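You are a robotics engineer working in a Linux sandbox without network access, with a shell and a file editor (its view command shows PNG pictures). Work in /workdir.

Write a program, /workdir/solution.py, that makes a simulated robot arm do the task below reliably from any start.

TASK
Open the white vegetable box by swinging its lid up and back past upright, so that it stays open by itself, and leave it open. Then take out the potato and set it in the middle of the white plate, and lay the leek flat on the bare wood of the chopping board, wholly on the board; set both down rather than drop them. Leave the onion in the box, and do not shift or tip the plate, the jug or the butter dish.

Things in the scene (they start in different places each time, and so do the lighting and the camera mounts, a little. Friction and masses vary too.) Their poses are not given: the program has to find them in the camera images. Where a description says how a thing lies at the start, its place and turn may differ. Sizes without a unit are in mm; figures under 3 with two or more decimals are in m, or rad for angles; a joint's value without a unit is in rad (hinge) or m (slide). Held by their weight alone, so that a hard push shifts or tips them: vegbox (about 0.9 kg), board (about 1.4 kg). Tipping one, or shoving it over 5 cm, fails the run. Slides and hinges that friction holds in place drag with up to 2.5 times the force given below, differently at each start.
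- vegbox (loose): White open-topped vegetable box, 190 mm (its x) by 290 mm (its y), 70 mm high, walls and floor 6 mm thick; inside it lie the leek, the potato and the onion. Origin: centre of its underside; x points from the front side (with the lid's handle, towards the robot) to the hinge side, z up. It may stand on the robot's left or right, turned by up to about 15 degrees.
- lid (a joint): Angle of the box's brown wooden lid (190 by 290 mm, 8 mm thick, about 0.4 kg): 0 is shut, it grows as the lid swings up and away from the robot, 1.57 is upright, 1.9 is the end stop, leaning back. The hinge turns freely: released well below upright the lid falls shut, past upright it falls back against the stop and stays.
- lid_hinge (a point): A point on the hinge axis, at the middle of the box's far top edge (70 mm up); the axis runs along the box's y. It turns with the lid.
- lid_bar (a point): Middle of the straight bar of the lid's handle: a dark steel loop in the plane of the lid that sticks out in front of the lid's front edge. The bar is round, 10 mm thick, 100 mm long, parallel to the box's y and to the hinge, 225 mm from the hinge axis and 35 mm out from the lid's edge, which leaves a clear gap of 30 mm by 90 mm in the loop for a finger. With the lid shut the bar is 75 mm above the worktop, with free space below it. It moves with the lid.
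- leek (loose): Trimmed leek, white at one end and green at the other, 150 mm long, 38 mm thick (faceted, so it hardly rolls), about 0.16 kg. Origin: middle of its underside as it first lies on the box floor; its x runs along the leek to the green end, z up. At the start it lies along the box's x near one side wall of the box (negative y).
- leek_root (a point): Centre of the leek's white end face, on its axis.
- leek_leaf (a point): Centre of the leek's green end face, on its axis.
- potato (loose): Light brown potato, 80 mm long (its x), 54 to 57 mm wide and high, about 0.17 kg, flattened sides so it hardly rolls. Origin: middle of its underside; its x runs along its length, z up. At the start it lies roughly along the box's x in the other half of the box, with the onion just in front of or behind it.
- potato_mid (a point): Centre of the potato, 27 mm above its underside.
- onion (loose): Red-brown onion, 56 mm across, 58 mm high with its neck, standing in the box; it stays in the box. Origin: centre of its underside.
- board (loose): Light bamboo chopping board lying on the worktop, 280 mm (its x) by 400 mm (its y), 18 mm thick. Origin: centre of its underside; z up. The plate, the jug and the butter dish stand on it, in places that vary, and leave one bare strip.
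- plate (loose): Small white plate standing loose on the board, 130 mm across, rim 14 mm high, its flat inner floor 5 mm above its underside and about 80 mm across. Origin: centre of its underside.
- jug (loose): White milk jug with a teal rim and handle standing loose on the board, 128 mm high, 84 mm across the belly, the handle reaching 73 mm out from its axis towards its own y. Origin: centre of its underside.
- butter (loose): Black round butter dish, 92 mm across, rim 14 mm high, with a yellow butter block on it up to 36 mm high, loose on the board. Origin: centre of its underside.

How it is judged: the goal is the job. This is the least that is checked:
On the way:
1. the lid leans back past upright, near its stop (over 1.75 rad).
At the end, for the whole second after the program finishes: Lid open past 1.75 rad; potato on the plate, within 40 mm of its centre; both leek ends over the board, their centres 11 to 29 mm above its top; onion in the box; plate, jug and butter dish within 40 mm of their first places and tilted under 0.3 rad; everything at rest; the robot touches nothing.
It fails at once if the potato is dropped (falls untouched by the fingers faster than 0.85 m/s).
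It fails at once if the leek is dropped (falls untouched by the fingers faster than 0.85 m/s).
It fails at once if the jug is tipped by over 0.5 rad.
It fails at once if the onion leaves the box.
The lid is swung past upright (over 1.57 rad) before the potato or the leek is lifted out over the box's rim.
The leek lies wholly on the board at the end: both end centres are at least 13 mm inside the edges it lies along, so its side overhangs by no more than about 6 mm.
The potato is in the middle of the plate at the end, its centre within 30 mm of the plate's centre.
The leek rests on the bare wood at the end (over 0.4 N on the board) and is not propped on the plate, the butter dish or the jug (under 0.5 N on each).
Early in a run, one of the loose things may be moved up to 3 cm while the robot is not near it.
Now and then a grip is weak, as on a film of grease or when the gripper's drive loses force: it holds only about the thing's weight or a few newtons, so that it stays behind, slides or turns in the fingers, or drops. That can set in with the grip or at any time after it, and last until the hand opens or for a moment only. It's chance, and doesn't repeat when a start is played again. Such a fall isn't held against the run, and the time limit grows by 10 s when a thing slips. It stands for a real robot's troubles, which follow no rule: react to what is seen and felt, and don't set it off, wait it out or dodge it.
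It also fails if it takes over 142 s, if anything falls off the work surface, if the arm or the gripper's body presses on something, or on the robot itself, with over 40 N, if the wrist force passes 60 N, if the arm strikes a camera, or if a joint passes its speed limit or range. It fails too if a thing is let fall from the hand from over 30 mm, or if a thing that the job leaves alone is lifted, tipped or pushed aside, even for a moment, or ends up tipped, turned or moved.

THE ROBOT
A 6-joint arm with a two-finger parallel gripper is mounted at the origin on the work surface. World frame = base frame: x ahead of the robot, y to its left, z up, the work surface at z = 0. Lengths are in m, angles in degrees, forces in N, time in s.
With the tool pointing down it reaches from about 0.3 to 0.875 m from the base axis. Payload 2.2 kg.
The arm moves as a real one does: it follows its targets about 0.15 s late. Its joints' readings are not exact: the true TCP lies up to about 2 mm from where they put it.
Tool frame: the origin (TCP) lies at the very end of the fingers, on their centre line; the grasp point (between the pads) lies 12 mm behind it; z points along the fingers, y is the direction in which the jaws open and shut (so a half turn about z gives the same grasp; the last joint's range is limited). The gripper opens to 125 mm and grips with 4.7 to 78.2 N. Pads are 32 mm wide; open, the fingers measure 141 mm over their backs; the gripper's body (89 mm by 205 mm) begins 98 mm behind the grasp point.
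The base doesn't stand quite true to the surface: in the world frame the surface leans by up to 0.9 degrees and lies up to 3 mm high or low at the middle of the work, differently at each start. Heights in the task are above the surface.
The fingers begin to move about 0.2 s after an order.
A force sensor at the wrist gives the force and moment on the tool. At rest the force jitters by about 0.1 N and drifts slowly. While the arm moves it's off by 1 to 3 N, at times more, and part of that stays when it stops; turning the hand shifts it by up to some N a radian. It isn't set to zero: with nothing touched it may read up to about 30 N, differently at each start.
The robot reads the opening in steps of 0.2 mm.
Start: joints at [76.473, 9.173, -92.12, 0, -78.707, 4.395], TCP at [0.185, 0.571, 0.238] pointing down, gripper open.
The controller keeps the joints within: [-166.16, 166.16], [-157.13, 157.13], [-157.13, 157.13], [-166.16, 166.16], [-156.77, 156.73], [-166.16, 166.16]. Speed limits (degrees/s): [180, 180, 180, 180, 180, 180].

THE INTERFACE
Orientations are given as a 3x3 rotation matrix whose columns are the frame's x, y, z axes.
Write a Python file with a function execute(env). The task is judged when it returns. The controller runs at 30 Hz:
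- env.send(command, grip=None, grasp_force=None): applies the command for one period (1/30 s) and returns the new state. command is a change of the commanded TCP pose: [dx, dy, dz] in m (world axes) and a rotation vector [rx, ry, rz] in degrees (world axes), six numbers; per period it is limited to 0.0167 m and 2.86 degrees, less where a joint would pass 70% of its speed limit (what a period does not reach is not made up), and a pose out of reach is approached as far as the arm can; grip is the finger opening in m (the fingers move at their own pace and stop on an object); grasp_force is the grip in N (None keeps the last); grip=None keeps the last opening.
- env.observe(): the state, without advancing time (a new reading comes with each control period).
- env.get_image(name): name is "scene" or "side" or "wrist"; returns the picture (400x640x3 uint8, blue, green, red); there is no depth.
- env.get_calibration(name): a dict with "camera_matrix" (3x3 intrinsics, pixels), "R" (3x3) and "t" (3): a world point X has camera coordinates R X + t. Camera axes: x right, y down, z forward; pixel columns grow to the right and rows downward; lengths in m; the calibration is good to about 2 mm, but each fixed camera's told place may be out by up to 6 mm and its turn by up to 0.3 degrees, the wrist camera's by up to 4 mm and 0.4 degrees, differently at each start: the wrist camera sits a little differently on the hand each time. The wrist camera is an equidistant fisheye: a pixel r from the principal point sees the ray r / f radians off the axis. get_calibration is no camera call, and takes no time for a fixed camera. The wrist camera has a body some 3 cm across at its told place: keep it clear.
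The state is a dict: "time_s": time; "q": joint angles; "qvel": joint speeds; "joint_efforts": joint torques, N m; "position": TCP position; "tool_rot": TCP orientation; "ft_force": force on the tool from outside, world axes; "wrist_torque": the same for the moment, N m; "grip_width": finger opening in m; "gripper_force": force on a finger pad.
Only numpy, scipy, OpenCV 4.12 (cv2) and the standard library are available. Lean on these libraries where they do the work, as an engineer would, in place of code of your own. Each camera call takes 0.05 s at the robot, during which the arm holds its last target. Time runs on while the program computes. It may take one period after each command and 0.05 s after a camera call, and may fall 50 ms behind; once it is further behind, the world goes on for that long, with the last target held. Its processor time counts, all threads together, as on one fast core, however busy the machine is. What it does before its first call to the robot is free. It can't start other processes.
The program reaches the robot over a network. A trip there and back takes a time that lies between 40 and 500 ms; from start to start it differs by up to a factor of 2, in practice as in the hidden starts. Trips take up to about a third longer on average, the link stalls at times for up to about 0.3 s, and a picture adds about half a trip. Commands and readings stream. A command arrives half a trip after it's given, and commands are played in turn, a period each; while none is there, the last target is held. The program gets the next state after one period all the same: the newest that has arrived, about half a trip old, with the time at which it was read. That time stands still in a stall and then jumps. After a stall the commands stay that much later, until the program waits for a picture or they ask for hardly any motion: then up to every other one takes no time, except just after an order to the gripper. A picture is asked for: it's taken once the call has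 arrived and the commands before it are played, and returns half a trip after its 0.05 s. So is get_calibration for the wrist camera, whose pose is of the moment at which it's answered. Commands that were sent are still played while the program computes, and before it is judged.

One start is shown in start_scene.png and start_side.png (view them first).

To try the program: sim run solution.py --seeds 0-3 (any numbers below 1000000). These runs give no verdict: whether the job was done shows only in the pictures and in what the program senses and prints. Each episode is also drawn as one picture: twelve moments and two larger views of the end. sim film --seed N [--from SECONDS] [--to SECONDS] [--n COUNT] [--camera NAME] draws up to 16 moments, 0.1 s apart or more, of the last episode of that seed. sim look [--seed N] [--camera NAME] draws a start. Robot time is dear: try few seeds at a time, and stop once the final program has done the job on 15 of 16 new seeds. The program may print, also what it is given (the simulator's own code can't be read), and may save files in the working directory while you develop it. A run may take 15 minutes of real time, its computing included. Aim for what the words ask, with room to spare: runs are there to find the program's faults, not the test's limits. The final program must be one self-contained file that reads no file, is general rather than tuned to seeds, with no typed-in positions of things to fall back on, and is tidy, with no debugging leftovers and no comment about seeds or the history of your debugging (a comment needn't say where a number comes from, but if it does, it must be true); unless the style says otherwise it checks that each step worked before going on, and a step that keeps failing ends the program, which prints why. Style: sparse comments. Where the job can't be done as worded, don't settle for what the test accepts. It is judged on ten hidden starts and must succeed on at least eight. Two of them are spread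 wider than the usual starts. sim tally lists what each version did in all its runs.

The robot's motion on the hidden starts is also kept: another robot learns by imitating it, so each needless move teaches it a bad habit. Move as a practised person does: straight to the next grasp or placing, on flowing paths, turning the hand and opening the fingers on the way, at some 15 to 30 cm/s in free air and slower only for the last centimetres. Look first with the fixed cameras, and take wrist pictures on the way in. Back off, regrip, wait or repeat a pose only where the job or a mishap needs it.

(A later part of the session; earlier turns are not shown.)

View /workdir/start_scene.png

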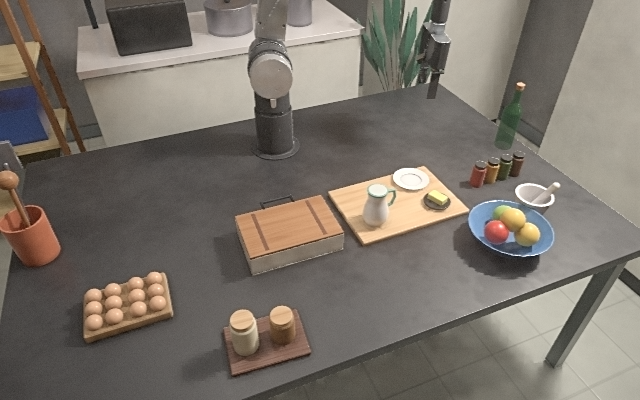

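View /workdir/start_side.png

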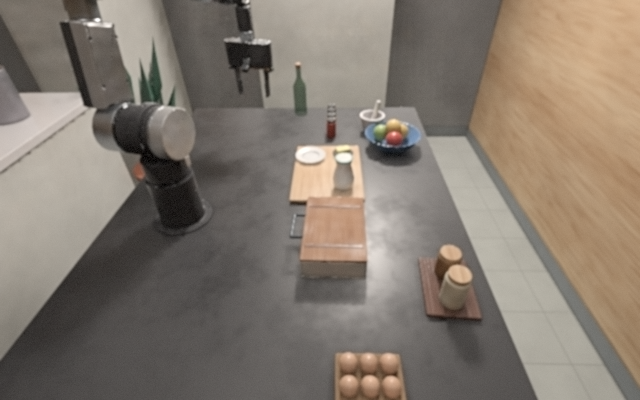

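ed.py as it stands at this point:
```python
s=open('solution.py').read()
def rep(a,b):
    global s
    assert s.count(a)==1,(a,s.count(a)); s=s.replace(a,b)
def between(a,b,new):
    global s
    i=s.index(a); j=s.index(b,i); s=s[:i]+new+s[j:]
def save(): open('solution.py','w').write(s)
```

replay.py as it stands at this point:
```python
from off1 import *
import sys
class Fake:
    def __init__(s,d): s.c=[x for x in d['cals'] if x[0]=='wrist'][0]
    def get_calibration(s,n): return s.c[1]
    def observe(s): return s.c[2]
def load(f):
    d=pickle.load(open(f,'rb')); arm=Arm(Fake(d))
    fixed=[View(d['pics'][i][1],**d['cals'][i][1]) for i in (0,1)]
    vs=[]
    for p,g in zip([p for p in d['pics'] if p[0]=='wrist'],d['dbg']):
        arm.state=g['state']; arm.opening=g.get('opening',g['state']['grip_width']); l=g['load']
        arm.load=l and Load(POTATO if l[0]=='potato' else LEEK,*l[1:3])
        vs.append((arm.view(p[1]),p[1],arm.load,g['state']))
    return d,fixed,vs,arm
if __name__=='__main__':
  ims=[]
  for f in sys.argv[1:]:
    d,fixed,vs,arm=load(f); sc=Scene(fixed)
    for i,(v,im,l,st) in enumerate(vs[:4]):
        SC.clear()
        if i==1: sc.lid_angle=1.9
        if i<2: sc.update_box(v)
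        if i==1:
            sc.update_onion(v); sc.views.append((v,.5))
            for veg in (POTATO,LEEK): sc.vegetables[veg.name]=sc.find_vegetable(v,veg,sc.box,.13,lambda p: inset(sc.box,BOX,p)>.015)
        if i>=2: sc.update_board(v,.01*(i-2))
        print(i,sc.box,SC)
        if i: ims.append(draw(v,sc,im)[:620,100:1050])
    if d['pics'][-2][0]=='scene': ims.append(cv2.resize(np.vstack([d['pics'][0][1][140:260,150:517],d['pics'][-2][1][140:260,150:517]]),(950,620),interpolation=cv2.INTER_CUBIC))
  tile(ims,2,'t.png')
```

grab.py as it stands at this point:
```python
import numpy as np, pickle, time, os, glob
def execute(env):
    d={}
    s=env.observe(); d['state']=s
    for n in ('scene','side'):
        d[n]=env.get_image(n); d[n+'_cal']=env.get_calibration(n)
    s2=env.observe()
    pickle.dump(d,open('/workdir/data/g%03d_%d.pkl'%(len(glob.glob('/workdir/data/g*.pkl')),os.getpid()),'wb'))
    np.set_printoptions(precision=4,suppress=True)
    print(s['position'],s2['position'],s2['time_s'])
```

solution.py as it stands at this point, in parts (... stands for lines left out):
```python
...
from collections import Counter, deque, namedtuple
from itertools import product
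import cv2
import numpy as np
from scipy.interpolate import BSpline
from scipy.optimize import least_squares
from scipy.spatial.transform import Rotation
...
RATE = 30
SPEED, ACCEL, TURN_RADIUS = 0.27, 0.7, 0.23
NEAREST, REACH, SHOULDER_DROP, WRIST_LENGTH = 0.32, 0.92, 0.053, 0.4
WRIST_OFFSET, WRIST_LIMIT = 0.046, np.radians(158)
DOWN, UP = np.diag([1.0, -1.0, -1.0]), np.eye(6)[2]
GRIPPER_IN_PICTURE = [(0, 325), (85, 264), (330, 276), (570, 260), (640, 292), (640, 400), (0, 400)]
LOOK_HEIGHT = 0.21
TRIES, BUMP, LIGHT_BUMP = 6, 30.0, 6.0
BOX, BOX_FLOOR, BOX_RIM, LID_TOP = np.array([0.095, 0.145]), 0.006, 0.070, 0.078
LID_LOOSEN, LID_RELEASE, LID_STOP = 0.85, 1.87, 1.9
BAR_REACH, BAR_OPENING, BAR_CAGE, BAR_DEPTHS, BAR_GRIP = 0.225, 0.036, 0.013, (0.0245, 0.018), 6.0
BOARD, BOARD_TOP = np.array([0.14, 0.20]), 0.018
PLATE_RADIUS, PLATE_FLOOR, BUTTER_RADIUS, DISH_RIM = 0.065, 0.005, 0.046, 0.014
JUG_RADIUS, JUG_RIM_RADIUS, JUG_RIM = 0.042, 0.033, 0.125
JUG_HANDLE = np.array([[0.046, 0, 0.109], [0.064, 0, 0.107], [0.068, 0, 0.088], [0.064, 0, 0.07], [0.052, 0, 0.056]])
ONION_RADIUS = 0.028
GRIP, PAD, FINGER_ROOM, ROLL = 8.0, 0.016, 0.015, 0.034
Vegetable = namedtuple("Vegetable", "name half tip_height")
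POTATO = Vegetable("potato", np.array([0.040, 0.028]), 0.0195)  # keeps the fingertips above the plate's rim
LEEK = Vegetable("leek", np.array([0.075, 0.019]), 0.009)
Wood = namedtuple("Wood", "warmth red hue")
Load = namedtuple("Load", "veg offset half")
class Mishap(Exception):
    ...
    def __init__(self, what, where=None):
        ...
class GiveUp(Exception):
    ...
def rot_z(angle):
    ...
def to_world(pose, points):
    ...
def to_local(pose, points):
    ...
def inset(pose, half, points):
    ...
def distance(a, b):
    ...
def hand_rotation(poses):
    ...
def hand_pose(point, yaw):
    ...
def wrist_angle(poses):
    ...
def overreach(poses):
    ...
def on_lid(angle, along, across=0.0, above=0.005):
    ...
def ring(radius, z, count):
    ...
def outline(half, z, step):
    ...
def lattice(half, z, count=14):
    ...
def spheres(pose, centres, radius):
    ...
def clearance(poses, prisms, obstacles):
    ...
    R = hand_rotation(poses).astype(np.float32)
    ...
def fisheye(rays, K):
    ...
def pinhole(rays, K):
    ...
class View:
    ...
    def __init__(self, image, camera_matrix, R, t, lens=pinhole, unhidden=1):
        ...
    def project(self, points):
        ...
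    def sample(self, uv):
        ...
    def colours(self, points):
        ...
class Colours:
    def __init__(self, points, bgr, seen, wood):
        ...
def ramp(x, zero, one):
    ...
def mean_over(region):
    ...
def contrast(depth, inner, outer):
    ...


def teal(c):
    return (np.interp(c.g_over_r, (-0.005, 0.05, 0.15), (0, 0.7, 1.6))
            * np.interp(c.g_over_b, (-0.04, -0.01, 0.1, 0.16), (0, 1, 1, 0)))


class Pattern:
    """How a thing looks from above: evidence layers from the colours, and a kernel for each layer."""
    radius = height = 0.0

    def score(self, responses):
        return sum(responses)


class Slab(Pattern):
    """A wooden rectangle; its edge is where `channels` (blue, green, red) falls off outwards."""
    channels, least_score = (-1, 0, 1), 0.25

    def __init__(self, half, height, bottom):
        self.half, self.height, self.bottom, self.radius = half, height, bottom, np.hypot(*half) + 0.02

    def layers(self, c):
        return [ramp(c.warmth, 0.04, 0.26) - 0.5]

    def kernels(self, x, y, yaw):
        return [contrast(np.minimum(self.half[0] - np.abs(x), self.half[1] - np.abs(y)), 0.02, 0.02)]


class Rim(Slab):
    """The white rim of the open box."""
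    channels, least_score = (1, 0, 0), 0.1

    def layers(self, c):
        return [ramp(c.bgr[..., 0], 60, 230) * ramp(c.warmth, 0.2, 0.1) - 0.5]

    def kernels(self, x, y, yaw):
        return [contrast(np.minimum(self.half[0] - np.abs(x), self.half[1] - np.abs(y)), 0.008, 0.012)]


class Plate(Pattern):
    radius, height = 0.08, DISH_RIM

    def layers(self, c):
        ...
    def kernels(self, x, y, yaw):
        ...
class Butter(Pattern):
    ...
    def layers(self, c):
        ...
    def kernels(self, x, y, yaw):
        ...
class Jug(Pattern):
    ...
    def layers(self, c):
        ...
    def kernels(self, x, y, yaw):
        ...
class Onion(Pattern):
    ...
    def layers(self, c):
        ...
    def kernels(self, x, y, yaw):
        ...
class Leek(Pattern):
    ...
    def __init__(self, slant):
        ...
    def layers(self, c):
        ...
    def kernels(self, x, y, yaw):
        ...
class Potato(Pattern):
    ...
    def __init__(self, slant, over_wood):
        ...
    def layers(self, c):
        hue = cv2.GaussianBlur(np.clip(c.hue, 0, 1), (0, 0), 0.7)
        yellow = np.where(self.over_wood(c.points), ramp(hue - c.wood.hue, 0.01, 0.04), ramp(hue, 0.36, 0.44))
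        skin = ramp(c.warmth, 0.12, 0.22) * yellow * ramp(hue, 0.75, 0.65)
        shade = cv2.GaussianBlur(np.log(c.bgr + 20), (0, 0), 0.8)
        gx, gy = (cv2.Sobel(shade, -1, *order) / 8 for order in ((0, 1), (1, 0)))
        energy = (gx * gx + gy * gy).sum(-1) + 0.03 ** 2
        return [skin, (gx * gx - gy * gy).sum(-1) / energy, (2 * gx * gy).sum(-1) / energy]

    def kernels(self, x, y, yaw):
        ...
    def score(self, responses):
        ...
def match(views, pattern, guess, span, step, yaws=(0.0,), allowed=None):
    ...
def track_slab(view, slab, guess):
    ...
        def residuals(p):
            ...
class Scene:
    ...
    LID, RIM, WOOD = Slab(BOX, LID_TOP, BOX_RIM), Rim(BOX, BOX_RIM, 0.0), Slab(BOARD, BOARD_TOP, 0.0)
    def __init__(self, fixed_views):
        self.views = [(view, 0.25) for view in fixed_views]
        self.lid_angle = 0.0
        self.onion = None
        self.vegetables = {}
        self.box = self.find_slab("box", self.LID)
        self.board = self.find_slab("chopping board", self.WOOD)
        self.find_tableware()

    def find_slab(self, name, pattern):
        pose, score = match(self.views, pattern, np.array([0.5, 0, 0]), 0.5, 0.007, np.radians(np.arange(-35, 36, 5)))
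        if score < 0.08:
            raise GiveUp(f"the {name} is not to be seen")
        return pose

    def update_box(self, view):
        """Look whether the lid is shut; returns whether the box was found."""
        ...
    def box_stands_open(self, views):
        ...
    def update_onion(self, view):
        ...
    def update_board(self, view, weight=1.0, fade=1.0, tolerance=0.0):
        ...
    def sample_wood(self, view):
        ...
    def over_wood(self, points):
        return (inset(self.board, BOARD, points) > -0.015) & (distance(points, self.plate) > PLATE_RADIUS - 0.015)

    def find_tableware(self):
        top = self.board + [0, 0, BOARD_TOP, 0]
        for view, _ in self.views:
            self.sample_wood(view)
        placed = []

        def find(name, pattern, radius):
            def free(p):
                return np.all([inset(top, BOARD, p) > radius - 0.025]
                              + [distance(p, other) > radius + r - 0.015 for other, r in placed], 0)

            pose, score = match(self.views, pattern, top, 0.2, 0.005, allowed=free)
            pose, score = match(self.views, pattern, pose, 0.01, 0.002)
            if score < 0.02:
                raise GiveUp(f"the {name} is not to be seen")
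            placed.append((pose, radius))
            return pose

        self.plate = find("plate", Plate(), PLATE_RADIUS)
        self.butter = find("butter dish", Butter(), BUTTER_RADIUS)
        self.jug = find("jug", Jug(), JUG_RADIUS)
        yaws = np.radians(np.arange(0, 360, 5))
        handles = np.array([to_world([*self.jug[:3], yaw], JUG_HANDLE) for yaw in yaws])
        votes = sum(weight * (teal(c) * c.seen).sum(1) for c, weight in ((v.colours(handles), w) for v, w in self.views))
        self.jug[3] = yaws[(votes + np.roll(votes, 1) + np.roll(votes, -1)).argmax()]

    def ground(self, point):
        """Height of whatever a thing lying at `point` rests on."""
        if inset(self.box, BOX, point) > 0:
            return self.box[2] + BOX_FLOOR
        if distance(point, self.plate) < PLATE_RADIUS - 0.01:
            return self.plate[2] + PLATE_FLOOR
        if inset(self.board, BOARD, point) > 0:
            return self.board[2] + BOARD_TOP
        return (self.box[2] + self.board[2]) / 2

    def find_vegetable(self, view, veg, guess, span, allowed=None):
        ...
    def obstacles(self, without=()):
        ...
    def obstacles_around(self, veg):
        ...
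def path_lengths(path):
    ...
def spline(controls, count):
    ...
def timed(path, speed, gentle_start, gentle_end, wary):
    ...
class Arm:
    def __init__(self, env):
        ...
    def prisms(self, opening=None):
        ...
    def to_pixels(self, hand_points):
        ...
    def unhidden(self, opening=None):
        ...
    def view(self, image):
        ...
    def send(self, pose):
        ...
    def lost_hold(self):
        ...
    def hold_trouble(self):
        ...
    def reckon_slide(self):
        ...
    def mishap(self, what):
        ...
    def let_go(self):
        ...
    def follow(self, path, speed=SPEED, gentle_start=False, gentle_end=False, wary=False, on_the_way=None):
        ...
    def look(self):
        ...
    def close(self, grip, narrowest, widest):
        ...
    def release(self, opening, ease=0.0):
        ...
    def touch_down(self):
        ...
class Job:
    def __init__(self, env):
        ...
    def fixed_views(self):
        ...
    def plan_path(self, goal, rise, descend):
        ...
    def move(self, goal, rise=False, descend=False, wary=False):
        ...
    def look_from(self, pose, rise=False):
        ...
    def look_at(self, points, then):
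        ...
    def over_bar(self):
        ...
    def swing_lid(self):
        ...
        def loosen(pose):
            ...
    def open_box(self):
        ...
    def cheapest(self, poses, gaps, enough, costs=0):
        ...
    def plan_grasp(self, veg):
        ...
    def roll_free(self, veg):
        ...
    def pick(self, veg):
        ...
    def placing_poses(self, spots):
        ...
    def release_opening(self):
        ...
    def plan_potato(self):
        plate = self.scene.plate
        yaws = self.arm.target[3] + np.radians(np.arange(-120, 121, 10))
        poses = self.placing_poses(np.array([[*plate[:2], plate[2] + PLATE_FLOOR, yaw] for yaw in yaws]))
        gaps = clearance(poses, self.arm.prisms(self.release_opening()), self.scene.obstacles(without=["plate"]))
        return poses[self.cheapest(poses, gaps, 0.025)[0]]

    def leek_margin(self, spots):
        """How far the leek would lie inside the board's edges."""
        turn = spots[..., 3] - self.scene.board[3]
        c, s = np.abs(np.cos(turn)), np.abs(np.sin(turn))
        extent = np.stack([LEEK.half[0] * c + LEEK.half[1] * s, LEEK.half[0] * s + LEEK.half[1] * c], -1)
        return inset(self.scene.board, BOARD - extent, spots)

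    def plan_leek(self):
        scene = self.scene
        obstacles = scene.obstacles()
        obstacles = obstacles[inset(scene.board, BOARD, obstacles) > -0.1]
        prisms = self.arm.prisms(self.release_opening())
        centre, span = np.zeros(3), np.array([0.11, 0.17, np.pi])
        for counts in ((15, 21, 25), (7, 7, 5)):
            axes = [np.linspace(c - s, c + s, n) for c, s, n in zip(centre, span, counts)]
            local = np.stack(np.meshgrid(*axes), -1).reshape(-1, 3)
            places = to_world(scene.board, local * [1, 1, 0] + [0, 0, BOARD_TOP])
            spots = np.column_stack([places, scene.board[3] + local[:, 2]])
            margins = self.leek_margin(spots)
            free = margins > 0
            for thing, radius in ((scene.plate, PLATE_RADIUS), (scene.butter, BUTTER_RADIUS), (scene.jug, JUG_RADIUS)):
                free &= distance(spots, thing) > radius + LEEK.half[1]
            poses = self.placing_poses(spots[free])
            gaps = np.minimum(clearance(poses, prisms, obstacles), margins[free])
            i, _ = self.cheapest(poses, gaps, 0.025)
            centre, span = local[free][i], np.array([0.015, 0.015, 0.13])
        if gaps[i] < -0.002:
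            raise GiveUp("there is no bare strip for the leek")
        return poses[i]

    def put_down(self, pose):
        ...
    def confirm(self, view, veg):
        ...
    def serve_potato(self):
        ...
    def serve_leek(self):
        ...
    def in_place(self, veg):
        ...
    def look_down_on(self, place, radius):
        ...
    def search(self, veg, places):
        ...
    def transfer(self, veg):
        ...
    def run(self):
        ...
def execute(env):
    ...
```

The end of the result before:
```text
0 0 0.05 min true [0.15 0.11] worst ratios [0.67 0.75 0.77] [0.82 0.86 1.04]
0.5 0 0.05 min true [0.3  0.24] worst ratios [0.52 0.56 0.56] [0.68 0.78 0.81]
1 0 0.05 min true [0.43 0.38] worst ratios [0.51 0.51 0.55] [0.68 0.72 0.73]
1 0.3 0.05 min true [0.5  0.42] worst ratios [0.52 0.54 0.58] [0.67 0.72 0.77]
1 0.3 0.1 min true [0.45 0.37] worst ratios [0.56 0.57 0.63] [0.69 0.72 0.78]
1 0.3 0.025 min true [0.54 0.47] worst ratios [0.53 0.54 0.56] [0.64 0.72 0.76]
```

```bash
cd /workdir && cp solution.py prev.py && cat > e5.py <<'EOF'
from ed import *
rep('''class Pattern:
''','''def edges(bgr):
    """Two layers: the strength of edges times the cosine and the sine of twice their normal's angle."""
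    gx, gy = (cv2.Sobel(np.log(bgr + 20), -1, *order) / 8 for order in ((0, 1), (1, 0)))
    energy = (gx * gx + gy * gy).sum(-1) + 0.03 ** 2
    return (gx * gx - gy * gy).sum(-1) / energy, (2 * gx * gy).sum(-1) / energy


class Pattern:
''')
between('''        shade = cv2.GaussianBlur(np.log''','''
    def kernels(self, x, y, yaw):
        slant''','''        return [skin, *edges(cv2.GaussianBlur(c.bgr, (0, 0), 0.8))]
''')
rep('''    channels, least_score = (-1, 0, 1), 0.25''','''    channels, least_score = (-1, 0, 1), 0.4''')
rep('''        return [ramp(c.warmth, 0.04, 0.26) - 0.5]

    def kernels(self, x, y, yaw):
        return [contrast(np.minimum(self.half[0] - np.abs(x), self.half[1] - np.abs(y)), 0.02, 0.02)]
''','''        return [ramp(c.warmth, 0.04, 0.26) - 0.5, *edges(c.bgr)]

    def kernels(self, x, y, yaw):
        inset_x, inset_y = self.half[0] - np.abs(x), self.half[1] - np.abs(y)
        depth = np.minimum(inset_x, inset_y)
        edge = mean_over(np.exp(-(depth / 0.007) ** 2)) * np.sign(inset_y - inset_x)
        return [contrast(depth, 0.02, 0.02) + 0.2 * mean_over(depth > 0), edge * np.cos(2 * yaw), edge * np.sin(2 * yaw)]
''')
rep('''self.find_slab("chopping board", self.WOOD)''','''self.find_slab("chopping board", self.WOOD, lambda p: inset(self.box, BOX, p) < -0.11)''')
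rep('''    def find_slab(self, name, pattern):
        pose, score = match(self.views, pattern, np.array([0.5, 0, 0]), 0.5, 0.007, np.radians(np.arange(-35, 36, 5)))
        if score < 0.08:''','''    def find_slab(self, name, pattern, allowed=None):
        yaws = np.radians(np.arange(-35, 36, 5))
        pose, score = match(self.views, pattern, np.array([0.5, 0, 0]), 0.5, 0.007, yaws, allowed)
        if score < 0.2:''')
rep('''        return (inset(self.board, BOARD, points) > -0.015) & (distance(points, self.plate) > PLATE_RADIUS - 0.015)''',
'''        return ((inset(self.board, BOARD, points) > -0.015) & (inset(self.box, BOX, points) < 0)
                & (distance(points, self.plate) > PLATE_RADIUS - 0.015))''')
save()
EOF
python3 e5.py; cat > o12.py <<'EOF'
from replay import *
import glob, prev, time
seen=set()
for f in sorted(glob.glob('runs/r2*'),reverse=True):
    try: d,fixed,vs,arm=load(f); vs[1]
    except Exception as e: continue
    key=round(float(d['cals'][0][1]['t'][0]),5)
    if key in seen: continue
    seen.add(key); out=[]
    for M in (prev,solution):
        SC.clear(); t=time.process_time(); sc=M.Scene(fixed); t=time.process_time()-t; b0=sc.board.copy(); sc.update_box(vs[0][0]); r=[sc.box.copy()]
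        sc.lid_angle=1.9; sc.update_box(vs[1][0])
        p=sc.find_vegetable(vs[1][0],M.POTATO,sc.box,.13,lambda p: inset(sc.box,BOX,p)>.015); r.append(np.zeros(4) if p is None else p)
        for v in vs[2:4]: sc.update_board(v[0]); r.append(sc.board.copy())
        out.append(np.array(r))
    print(f[5:12],'%.2f'%t,(1000*np.abs(out[0]-out[1])[:,:3].max(1)).round(1),'fixed err %.0f'%(1000*distance(b0,sc.board)),[s for s in SC if s[:4] in('Slab','Pota')])
EOF
python3 o12.py
```

```text
r216775 0.10 [  0.  519.7] fixed err 0 ['Slab 0.55', 'Slab 0.51', 'Slab 1.17', 'Potato 0.77', 'Potato 0.76']
r216593 0.09 [0. 0. 0. 0.] fixed err 7 ['Slab 0.60', 'Slab 0.72', 'Slab 1.13', 'Potato 0.87', 'Potato 0.82', 'Slab 1.10', 'Slab 0.65']
r216392 0.09 [0. 0. 0. 0.] fixed err 7 ['Slab 0.61', 'Slab 0.60', 'Slab 1.07', 'Potato 0.86', 'Potato 0.82', 'Slab 1.21', 'Slab 1.39']
r216213 0.12 [0. 0. 0. 0.] fixed err 2 ['Slab 0.58', 'Slab 0.69', 'Slab 1.09', 'Potato 0.81', 'Potato 0.78', 'Slab 1.43', 'Slab 1.26']
r216163 0.10 [0. 0. 0. 0.] fixed err 5 ['Slab 0.61', 'Slab 0.61', 'Slab 0.96', 'Potato 0.82', 'Potato 0.80', 'Slab 1.27', 'Slab 1.17']
r216163 0.11 [0. 0. 0. 0.] fixed err 11 ['Slab 0.73', 'Slab 0.55', 'Slab 1.08', 'Potato 0.85', 'Potato 0.81', 'Slab 1.14', 'Slab 0.84']
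r215974 0.10 [0. 0. 0. 0.] fixed err 9 ['Slab 0.55', 'Slab 0.67', 'Slab 1.11', 'Potato 0.84', 'Potato 0.81', 'Slab 1.34', 'Slab 1.45']
r215974 0.10 [0. 0. 0. 0.] fixed err 2 ['Slab 0.63', 'Slab 0.62', 'Slab 0.95', 'Potato 0.78', 'Potato 0.74', 'Slab 1.18', 'Slab 1.19']
r215973 0.10 [0. 0. 0. 0.] fixed err 5 ['Slab 0.65', 'Slab 0.63', 'Slab 0.97', 'Potato 0.75', 'Potato 0.77', 'Slab 1.03', 'Slab 0.88']
r215973 0.11 [0. 0. 0. 0.] fixed err 4 ['Slab 0.70', 'Slab 0.59', 'Slab 1.09', 'Potato 0.83', 'Potato 0.79', 'Slab 1.22', 'Slab 0.92']
r215838 0.12 [0. 0. 0. 0.] fixed err 8 ['Slab 0.65', 'Slab 0.69', 'Slab 0.99', 'Slab 0.66', 'Potato 0.06', 'Potato 0.06', 'Slab 0.98', 'Slab 1.17']
r215774 0.09 [0. 0. 0. 0.] fixed err 2 ['Slab 0.56', 'Slab 0.66', 'Slab 1.08', 'Potato 0.78', 'Potato 0.74', 'Slab 1.18', 'Slab 0.99']
r215700 0.09 [0. 0. 0. 0.] fixed err 2 ['Slab 0.60', 'Slab 0.56', 'Slab 1.03', 'Potato 0.84', 'Potato 0.81', 'Slab 1.29', 'Slab 0.26']
r215306 0.11 [0. 0. 0. 0.] fixed err 7 ['Slab 0.62', 'Slab 0.54', 'Slab 1.09', 'Potato 0.80', 'Potato 0.75', 'Slab 1.04', 'Slab 1.20']
r215306 0.11 [0. 0. 0. 0.] fixed err 10 ['Slab 0.60', 'Slab 0.60', 'Slab 0.95', 'Potato 0.83', 'Potato 0.79', 'Slab 1.27', 'Slab 1.38']
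r215306 0.11 [0.  1.5 0.  0. ] fixed err 9 ['Slab 0.51', 'Slab 0.44', 'Slab 1.04', 'Potato 0.87', 'Potato 0.78', 'Slab 1.39', 'Slab 1.45']
r215114 0.09 [0. 0. 0. 0.] fixed err 10 ['Slab 0.66', 'Slab 0.50', 'Slab 1.06', 'Potato 0.84', 'Potato 0.79', 'Slab 1.16', 'Slab 1.01']
r215114 0.12 [0.  0.  0.  0.2] fixed err 5 ['Slab 0.54', 'Slab 0.59', 'Slab 1.02', 'Potato 0.81', 'Potato 0.80', 'Slab 1.22', 'Slab 1.18']
r215113 0.12 [0. 0. 0. 0.] fixed err 10 ['Slab 0.68', 'Slab 0.54', 'Slab 1.05', 'Potato 0.83', 'Potato 0.81', 'Slab 1.24', 'Slab 1.19']
r214939 0.12 [0. 0. 0. 0.] fixed err 4 ['Slab 0.59', 'Slab 0.56', 'Slab 1.07', 'Potato 0.78', 'Potato 0.76', 'Slab 1.26', 'Slab 1.41']
r214938 0.12 [0. 0. 0. 0.] fixed err 0 ['Slab 0.65', 'Slab 0.65', 'Slab 1.08', 'Potato 0.78', 'Potato 0.78', 'Slab 1.39', 'Slab 1.04']
r214615 0.13 [0. 0. 0. 0.] fixed err 4 ['Slab 0.65', 'Slab 0.65', 'Slab 1.02', 'Potato 0.77', 'Potato 0.75', 'Slab 1.26', 'Slab 1.16']
r214615 0.12 [0. 0. 0. 0.] fixed err 8 ['Slab 0.59', 'Slab 0.50', 'Slab 1.08', 'Potato 0.87', 'Potato 0.80', 'Slab 1.08', 'Slab 1.12']
```

```bash
cd /workdir && mkdir -p data_old && mv data/g*.pkl data_old/ && sim run grab.py --seeds 200-223 | tail -1; ls data | wc -l; python3 off1.py | grep Slab
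```

View /workdir/t.png

```text
24 run
24
['Slab 0.60', 'Slab 0.52', 'Plate 0.20', 'Plate 0.21', 'Butter 0.28', 'Butter 0.28', 'Jug 0.29', 'Jug 0.30']
['Slab 0.71', 'Slab 0.56', 'Plate 0.25', 'Plate 0.27', 'Butter 0.35', 'Butter 0.35', 'Jug 0.34', 'Jug 0.35']
['Slab 0.67', 'Slab 0.54', 'Plate 0.28', 'Plate 0.29', 'Butter 0.29', 'Butter 0.29', 'Jug 0.29', 'Jug 0.29']
['Slab 0.70', 'Slab 0.57', 'Plate 0.17', 'Plate 0.17', 'Butter 0.29', 'Butter 0.29', 'Jug 0.23', 'Jug 0.23']
['Slab 0.66', 'Slab 0.52', 'Plate 0.26', 'Plate 0.27', 'Butter 0.24', 'Butter 0.24', 'Jug 0.27', 'Jug 0.27']
['Slab 0.59', 'Slab 0.50', 'Plate 0.19', 'Plate 0.20', 'Butter 0.27', 'Butter 0.26', 'Jug 0.18', 'Jug 0.19']
['Slab 0.67', 'Slab 0.62', 'Plate 0.31', 'Plate 0.31', 'Butter 0.27', 'Butter 0.27', 'Jug 0.24', 'Jug 0.25']
['Slab 0.63', 'Slab 0.52', 'Plate 0.30', 'Plate 0.31', 'Butter 0.30', 'Butter 0.30', 'Jug 0.36', 'Jug 0.36']
['Slab 0.61', 'Slab 0.57', 'Plate 0.26', 'Plate 0.28', 'Butter 0.37', 'Butter 0.37', 'Jug 0.29', 'Jug 0.29']
['Slab 0.67', 'Slab 0.54', 'Plate 0.34', 'Plate 0.35', 'Butter 0.29', 'Butter 0.29', 'Jug 0.24', 'Jug 0.24']
['Slab 0.67', 'Slab 0.62', 'Plate 0.34', 'Plate 0.36', 'Butter 0.35', 'Butter 0.35', 'Jug 0.36', 'Jug 0.36']
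['Slab 0.64', 'Slab 0.51', 'Plate 0.24', 'Plate 0.25', 'Butter 0.24', 'Butter 0.24', 'Jug 0.27', 'Jug 0.28']
['Slab 0.66', 'Slab 0.61', 'Plate 0.24', 'Plate 0.24', 'Butter 0.31', 'Butter 0.31', 'Jug 0.30', 'Jug 0.32']
['Slab 0.64', 'Slab 0.58', 'Plate 0.29', 'Plate 0.31', 'Butter 0.29', 'Butter 0.28', 'Jug 0.34', 'Jug 0.35']
['Slab 0.62', 'Slab 0.52', 'Plate 0.20', 'Plate 0.22', 'Butter 0.25', 'Butter 0.25', 'Jug 0.21', 'Jug 0.21']
['Slab 0.65', 'Slab 0.59', 'Plate 0.26', 'Plate 0.26', 'Butter 0.28', 'Butter 0.27', 'Jug 0.27', 'Jug 0.27']
['Slab 0.55', 'Slab 0.58', 'Plate 0.23', 'Plate 0.23', 'Butter 0.26', 'Butter 0.25', 'Jug 0.20', 'Jug 0.21']
['Slab 0.60', 'Slab 0.53', 'Plate 0.32', 'Plate 0.34', 'Butter 0.22', 'Butter 0.22', 'Jug 0.33', 'Jug 0.33']
['Slab 0.59', 'Slab 0.52', 'Plate 0.33', 'Plate 0.34', 'Butter 0.33', 'Butter 0.33', 'Jug 0.27', 'Jug 0.28']
['Slab 0.66', 'Slab 0.67', 'Plate 0.37', 'Plate 0.37', 'Butter 0.33', 'Butter 0.33', 'Jug 0.37', 'Jug 0.37']
['Slab 0.65', 'Slab 0.57', 'Plate 0.21', 'Plate 0.21', 'Butter 0.30', 'Butter 0.30', 'Jug 0.29', 'Jug 0.29']
['Slab 0.56', 'Slab 0.58', 'Plate 0.21', 'Plate 0.22', 'Butter 0.29', 'Butter 0.29', 'Jug 0.27', 'Jug 0.27']
['Slab 0.64', 'Slab 0.62', 'Plate 0.16', 'Plate 0.17', 'Butter 0.36', 'Butter 0.37', 'Jug 0.36', 'Jug 0.37']
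['Slab 0.68', 'Slab 0.66', 'Plate 0.26', 'Plate 0.28', 'Butter 0.33', 'Butter 0.33', 'Jug 0.33', 'Jug 0.32']
```

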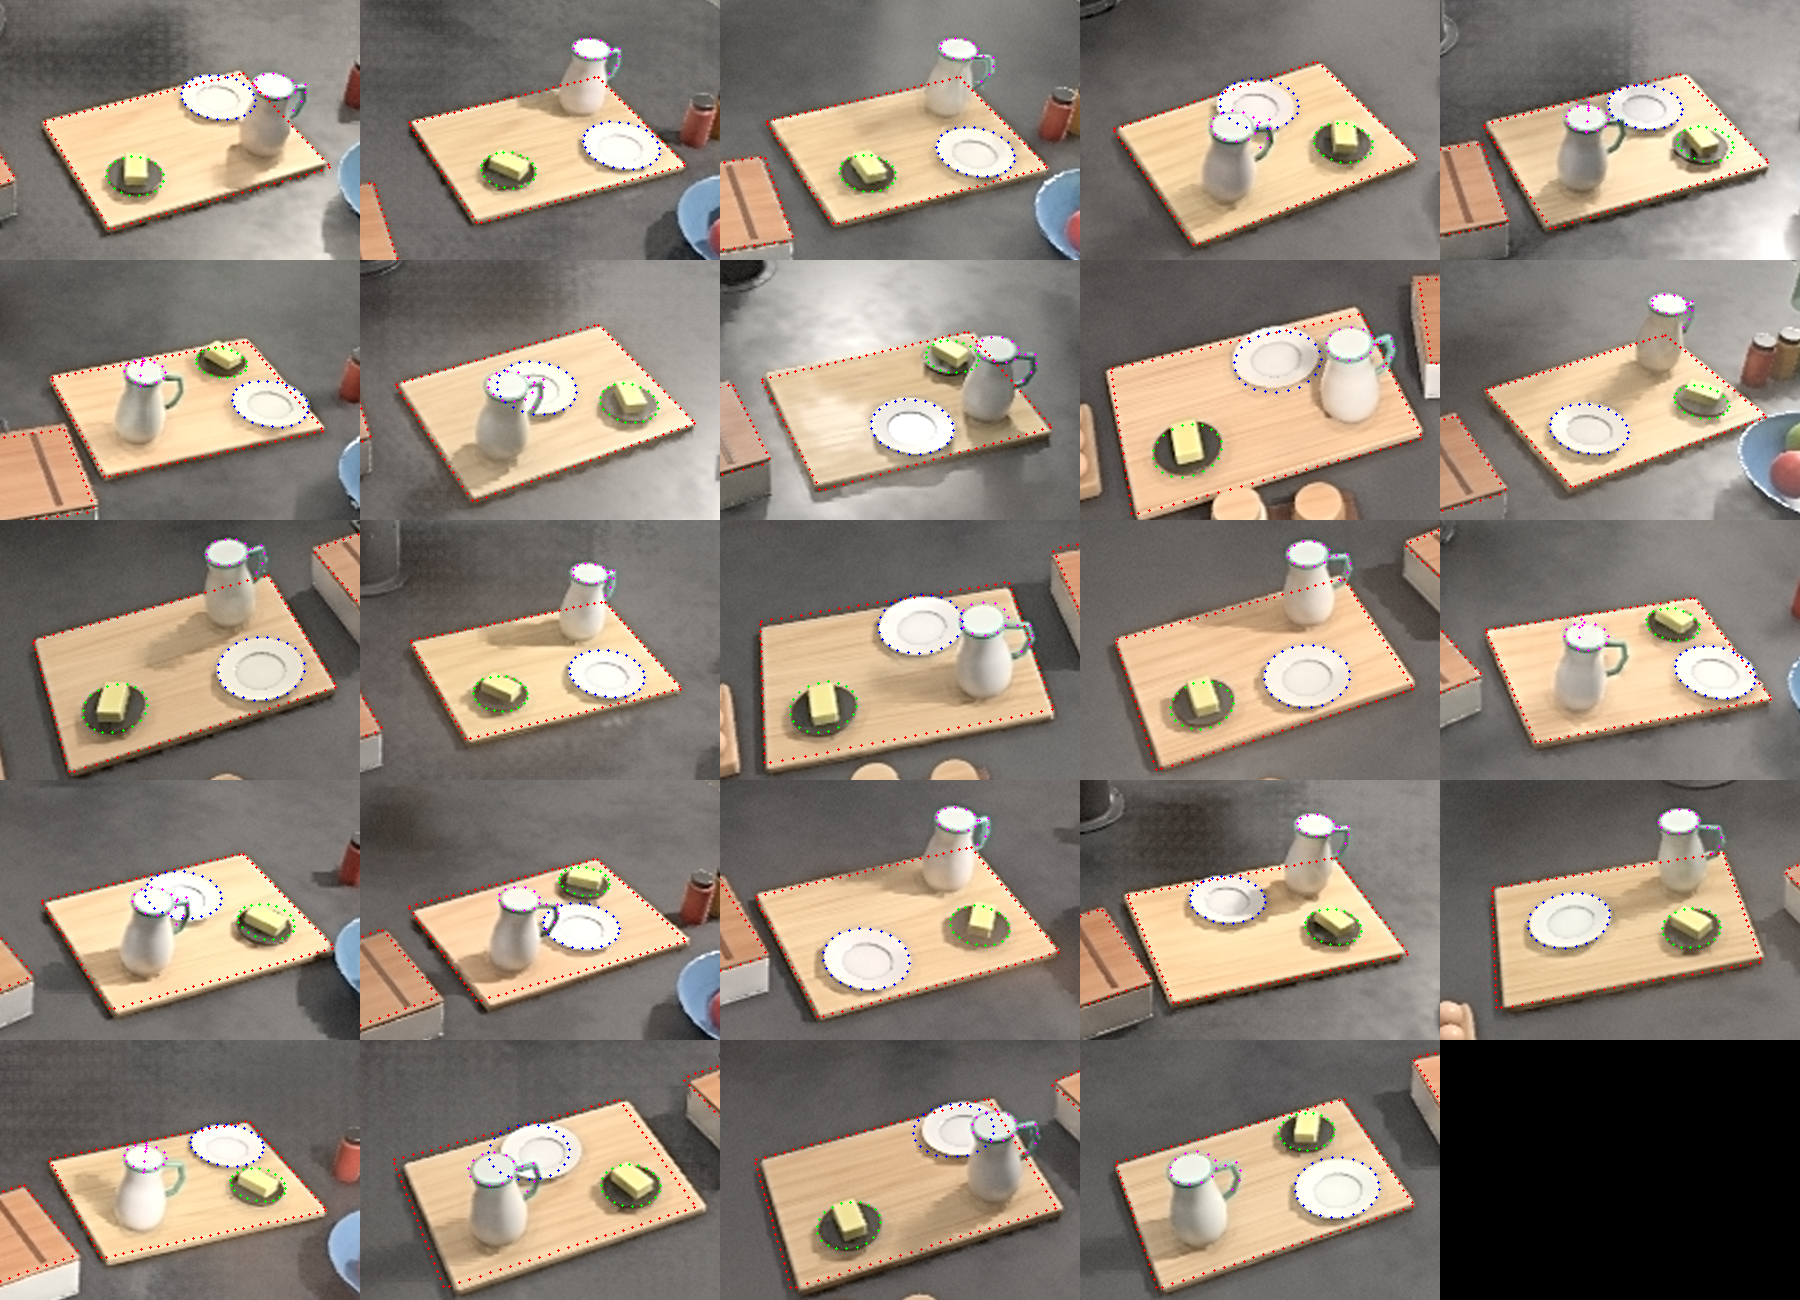

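```bash
cd /workdir && cat > e6.py <<'EOF'
from ed import *
between('''        yaws = np.radians(np.arange(0, 360, 5))
        handles''','''
    def ground''','''        self.jug[3] = self.find_handle()

    def find_handle(self):
        """The direction in which most teal shows beside the jug's rim."""
        yaws = np.radians(np.arange(0, 360, 5))
        handles = np.array([to_world([*self.jug[:3], yaw], JUG_HANDLE) for yaw in yaws])
        votes = 0
        for view, weight in self.views:
            c, rays = view.colours(handles), view.eye - handles
            at_rim = handles + rays * (self.jug[2] + JUG_RIM - handles[..., 2:]) / rays[..., 2:]
            votes = votes + weight * (teal(c) * c.seen * (distance(at_rim, self.jug) > JUG_RADIUS + 0.004)).sum(1)
        return yaws[(votes + np.roll(votes, 1) + np.roll(votes, -1)).argmax()]
''')
save()
EOF
python3 e6.py; python3 off1.py | grep -v Slab | awk '{printf "%s ",$NF}'; echo; cat > o13.py <<'EOF'
from replay import *
import glob
seen=set()
for f in sorted(glob.glob('runs/r2*'),reverse=True):
    try: d,fixed,vs,arm=load(f); vs[3]
    except Exception as e: continue
    key=round(float(d['cals'][0][1]['t'][0]),5)
    if key in seen: continue
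    seen.add(key); sc=Scene(fixed); r=[sc.jug[3]]
    for v,w in zip(vs[2:4],(1,.4)): sc.update_board(v[0],w); r.append(sc.jug[3])
    print(np.degrees(r).round().astype(int),end=' ')
EOF
python3 o13.py
```

```text
90.0 90.0 60.0 100.0 100.0 165.0 105.0 80.0 100.0 100.0 105.0 105.0 75.0 75.0 95.0 95.0 75.0 95.0 90.0 75.0 95.0 95.0 90.0 110.0 
[120 110 110] [90 90 95] [80 80 80] [90 95 95] [85 95 95] [70 70 70] [80 80 80] [ 95 100 100] [60 80 80] [110 100 105] [70 85 85] [ 0 95 95] [95 85 85] [105 105 110] [90 90 90] [90 75 75] [100 100 100] [85 70 70] [100  80  80] [100 110 105] [70 75 80] [95 95 95]
```

```bash
cd /workdir && md5sum solution.py; sim run solution.py --seeds 104-107; sim tally | tail -1
cat > ends.py <<'EOF'
import sys,glob,os,cv2,numpy as np
ims=[]
for s in range(int(sys.argv[1]),int(sys.argv[2])+1):
    f=max(glob.glob(f'pics/film_*_{s}.png'),key=os.path.getmtime); im=cv2.imread(f)
    a=np.hstack([im[0:225,0:300],im[450:675,900:1200]]); a=cv2.resize(a,(1200,450),interpolation=cv2.INTER_CUBIC)
    t=np.vstack([a[80:380],im[675:]]); cv2.putText(t,f'seed {s}',(10,30),0,1,(0,255,255),2); ims.append(t)
while len(ims)%2: ims.append(ims[0]*0)
cv2.imwrite('t.png',np.vstack([np.hstack(ims[i:i+2]) for i in range(0,len(ims),2)]))
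EOF
python3 ends.py 104 107
```

View /workdir/t.png

```text
396aec17f31d0a72bd88633ed3655093  solution.py
seed 104: ran (40.48 s, 0.42 s of it while the program computed)
  peaks (forces smoothed over 0.04 s; joint_speed as a share of its limit): {'wrist_N': 14.98, 'joint_speed': 0.38}
  printed:
    done: lid open, potato on the plate, leek on the board
seed 105: ran (34.34 s, 0.38 s of it while the program computed)
  peaks (forces smoothed over 0.04 s; joint_speed as a share of its limit): {'wrist_N': 16.35, 'joint_speed': 0.38}
  printed:
    done: lid open, potato on the plate, leek on the board
seed 106: ran (35.58 s, 0.47 s of it while the program computed)
  peaks (forces smoothed over 0.04 s; joint_speed as a share of its limit): {'wrist_N': 10.34, 'joint_speed': 0.48}
  printed:
    done: lid open, potato on the plate, leek on the board
seed 107: ran (41.63 s, 0.37 s of it while the program computed)
  peaks (forces smoothed over 0.04 s; joint_speed as a share of its limit): {'wrist_N': 12.61, 'joint_speed': 0.36}
  printed:
    done: lid open, potato on the plate, leek on the board
seed 104 drawn, picture: /workdir/pics/film_83_104.png
seed 105 drawn, picture: /workdir/pics/film_83_105.png
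seed 106 drawn, picture: /workdir/pics/film_83_106.png
seed 107 drawn, picture: /workdir/pics/film_83_107.png
4 run
version 22, solution.py as it stands: 4 runs, on seeds 104-107; peak wrist force 16 N, highest fall 0 mm, largest shift of a thing to be left alone 2 mm
```

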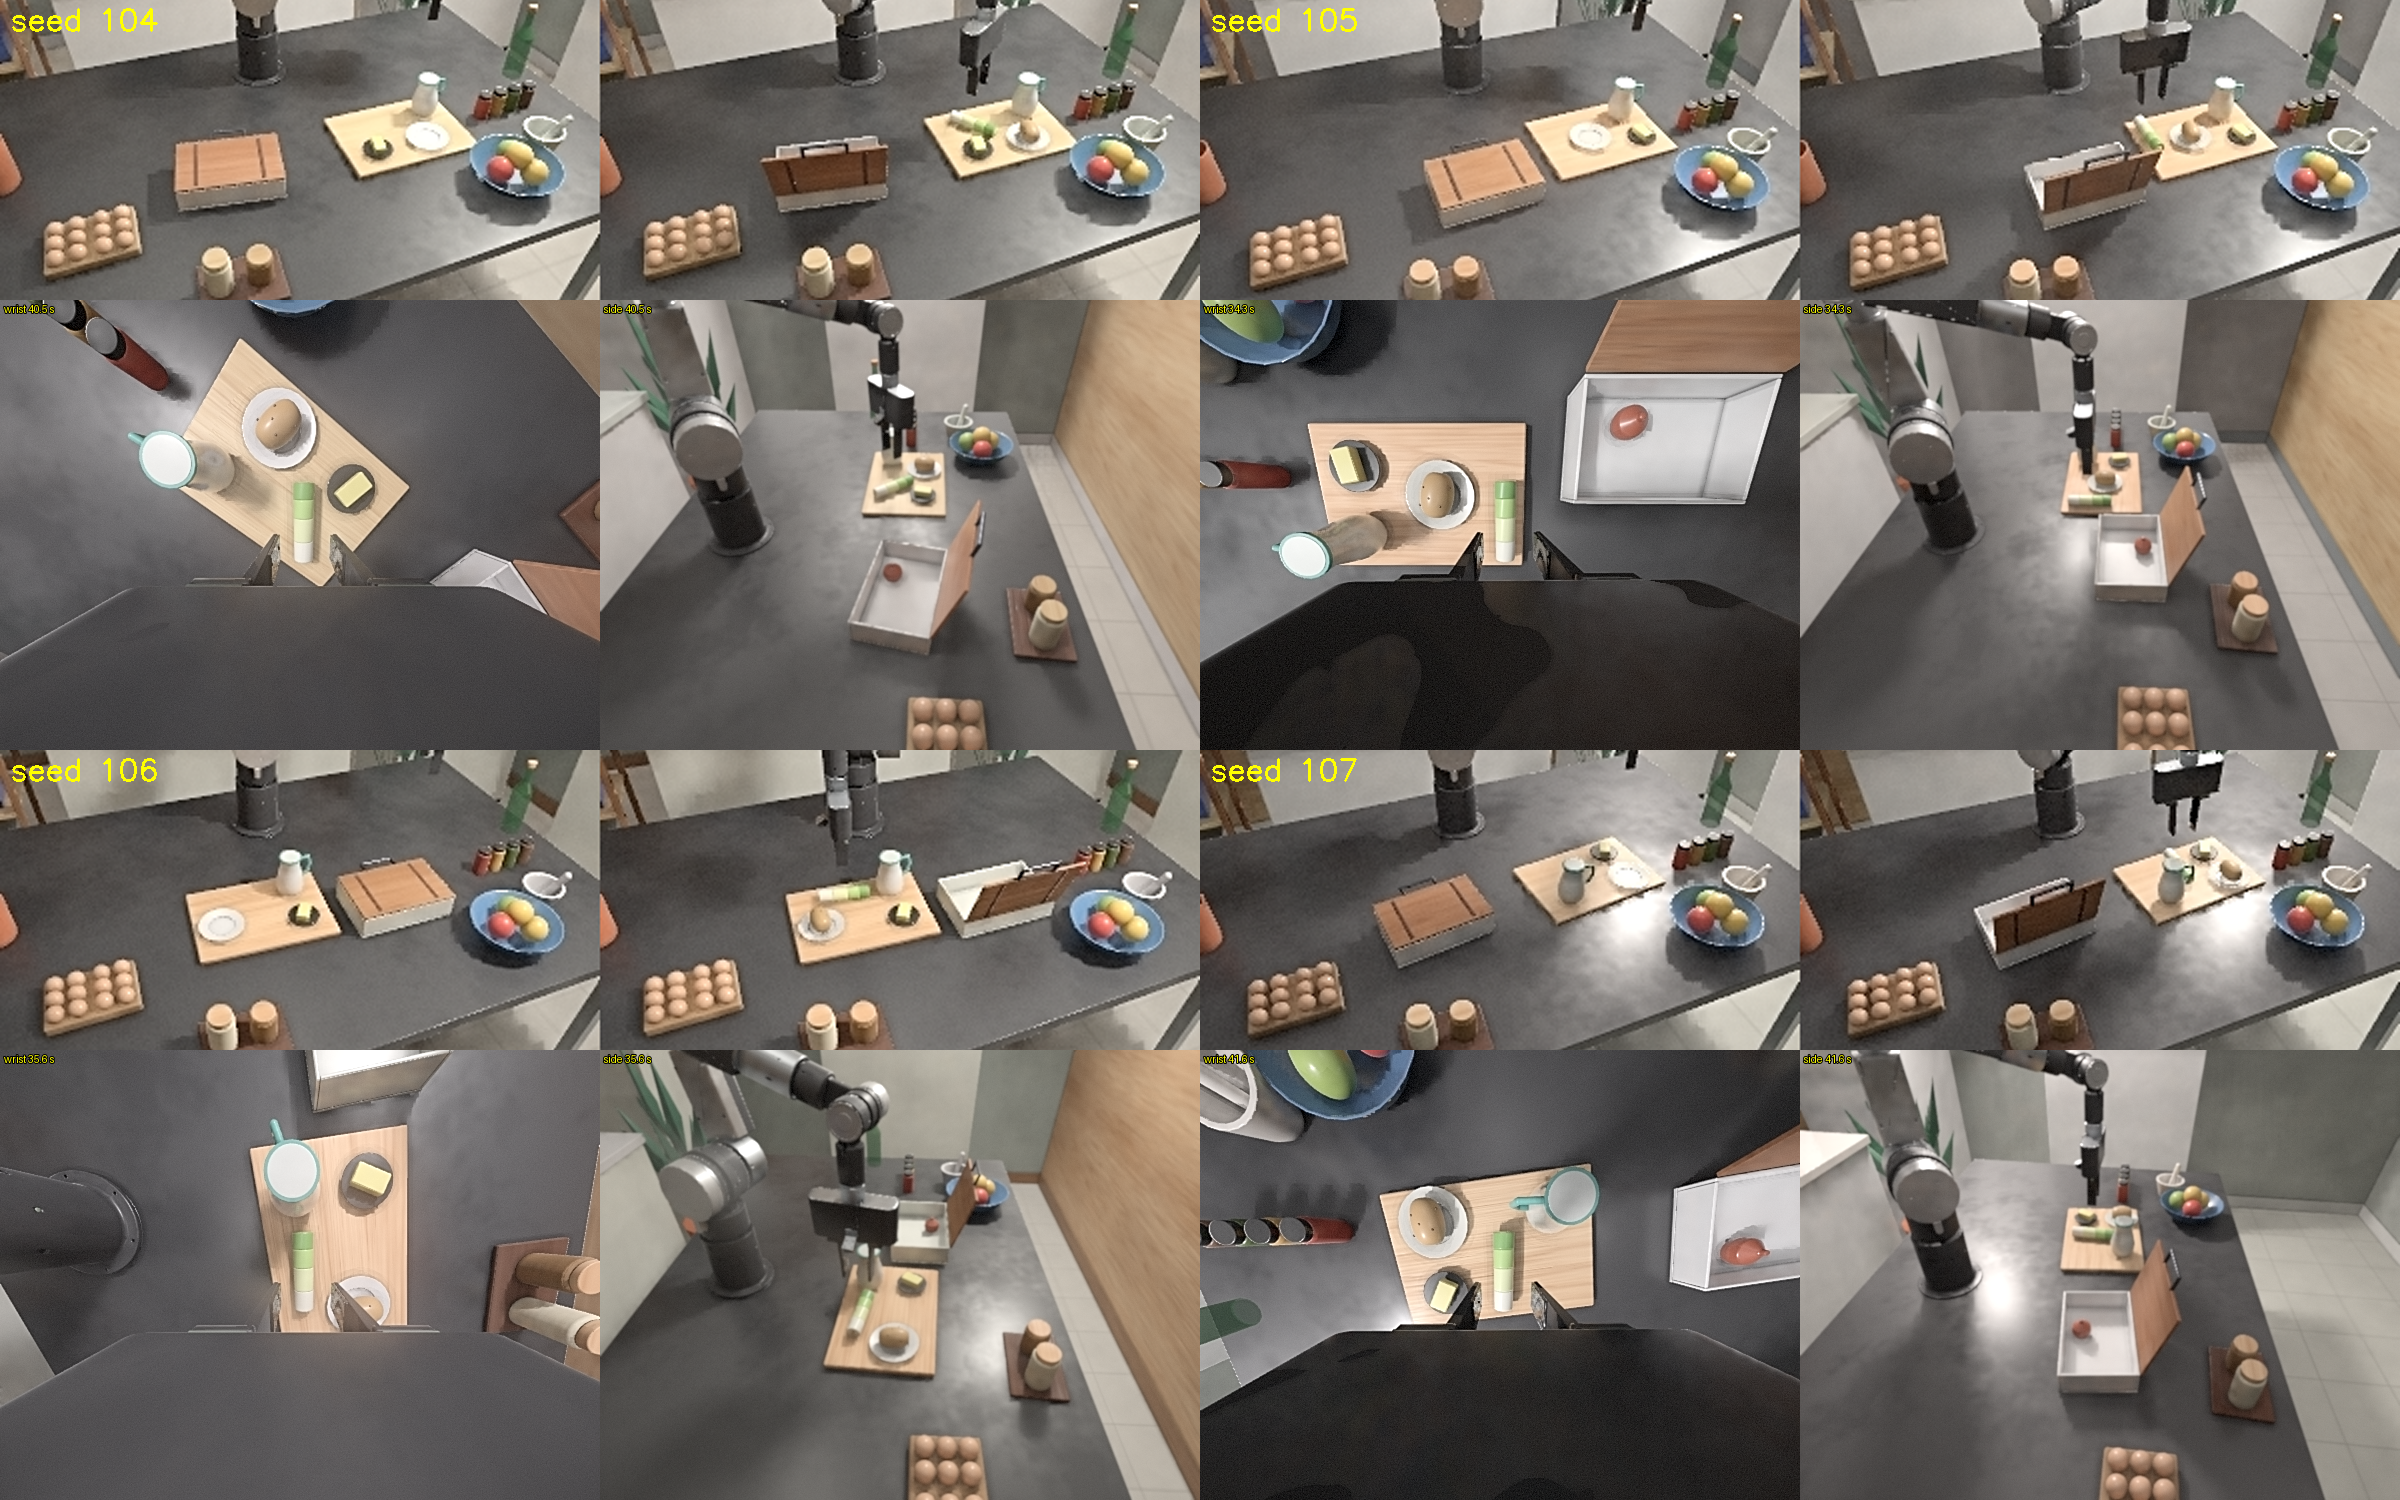

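```bash
cd /workdir && cat > o14.py <<'EOF'
from replay import *
import glob,sys
d,fixed,vs,arm=load('runs/r216163_29753.pkl')
R=[]
for f in sorted(glob.glob('data/g*.pkl')+glob.glob('data_old/g*.pkl')):
    d=pickle.load(open(f,'rb')); sc=Scene([View(d[n],**d[n+'_cal']) for n in ('scene','side')])
    sc.lid_angle=1.9; sc.vegetables['potato']=sc.plate+[0,0,.005,0]
    j=Job.__new__(Job); j.scene=sc; j.arm=arm; arm.target=hand_pose(to_world(sc.box,[0,-.08,.015]),sc.box[3]); arm.load=Load(LEEK,np.array([0,0,-.009]),LEEK.half)
    p=j.plan_leek(); ends=to_world(p,[[.075,0,0],[-.075,0,0]])
    R.append([clearance(p[None],arm.prisms(j.release_opening()),sc.obstacles())[0],j.leek_margin(p[:4]),inset(sc.board,BOARD,ends).min(),abs(p[3]-sc.box[3])/10])
R=1000*np.array(R); print(R[np.argsort(R[:,2])][:12].round(0)); print(np.percentile(R,[0,10,50],axis=0).round(1))
EOF
python3 o14.py
```

```text
[[14. 13. 13. 17.]
 [13. 11. 13. 11.]
 [11. 11. 13. 20.]
 [14. 11. 13.  2.]
 [14. 11. 13.  2.]
 [14. 11. 13.  4.]
 [16. 16. 18.  0.]
 [16. 18. 18.  9.]
 [14. 16. 18. 17.]
 [19. 18. 18. 26.]
 [17. 16. 18.  2.]
 [16. 16. 19. 31.]]
[[11.3 11.  12.9  0. ]
 [13.6 11.3 13.1  2.2]
 [25.  26.4 37.  37.1]]
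```

```bash
cd /workdir && cat > e7.py <<'EOF'
from ed import *
between('''    def leek_margin(self, spots):''','''    def plan_leek''','''    def leek_margin(self, spots, end_room=0.0):
        """How far the leek, lengthened by `end_room` at each end, would lie inside the board's edges."""
        turn = spots[..., 3] - self.scene.board[3]
        c, s = np.abs(np.cos(turn)), np.abs(np.sin(turn))
        length, radius = LEEK.half + [end_room, 0]
        extent = np.stack([length * c + radius * s, length * s + radius * c], -1)
        return inset(self.scene.board, BOARD - extent, spots)

''')
rep('''            margins = self.leek_margin(spots)
            free = margins > 0
''','''            free = self.leek_margin(spots) > 0
''')
rep('''np.minimum(clearance(poses, prisms, obstacles), margins[free])''','''np.minimum(clearance(poses, prisms, obstacles), self.leek_margin(spots[free], end_room=0.012))''')
save()
EOF
python3 e7.py; python3 o14.py; awk 'length>122{print FNR": "length}' solution.py
```

```text
[[  9.   6.  18.   9.]
 [ 10.  11.  23.  17.]
 [  8.  11.  23.  17.]
 [  9.  11.  23.   9.]
 [  8.  11.  23.   9.]
 [ 12.  11.  23.  17.]
 [ 14.  16.  24.   9.]
 [  7.   6.  25.  26.]
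 [ 11.  11.  28.   0.]
 [ 12.  11.  29.  17.]
 [ 14.  32.  34.   4.]
 [ 16.  19.  37. 122.]]
[[ 6.9  6.  17.9  0. ]
 [ 9.4 11.  22.9  4.5]
 [24.7 28.4 42.6 51.3]]
980: 124
```

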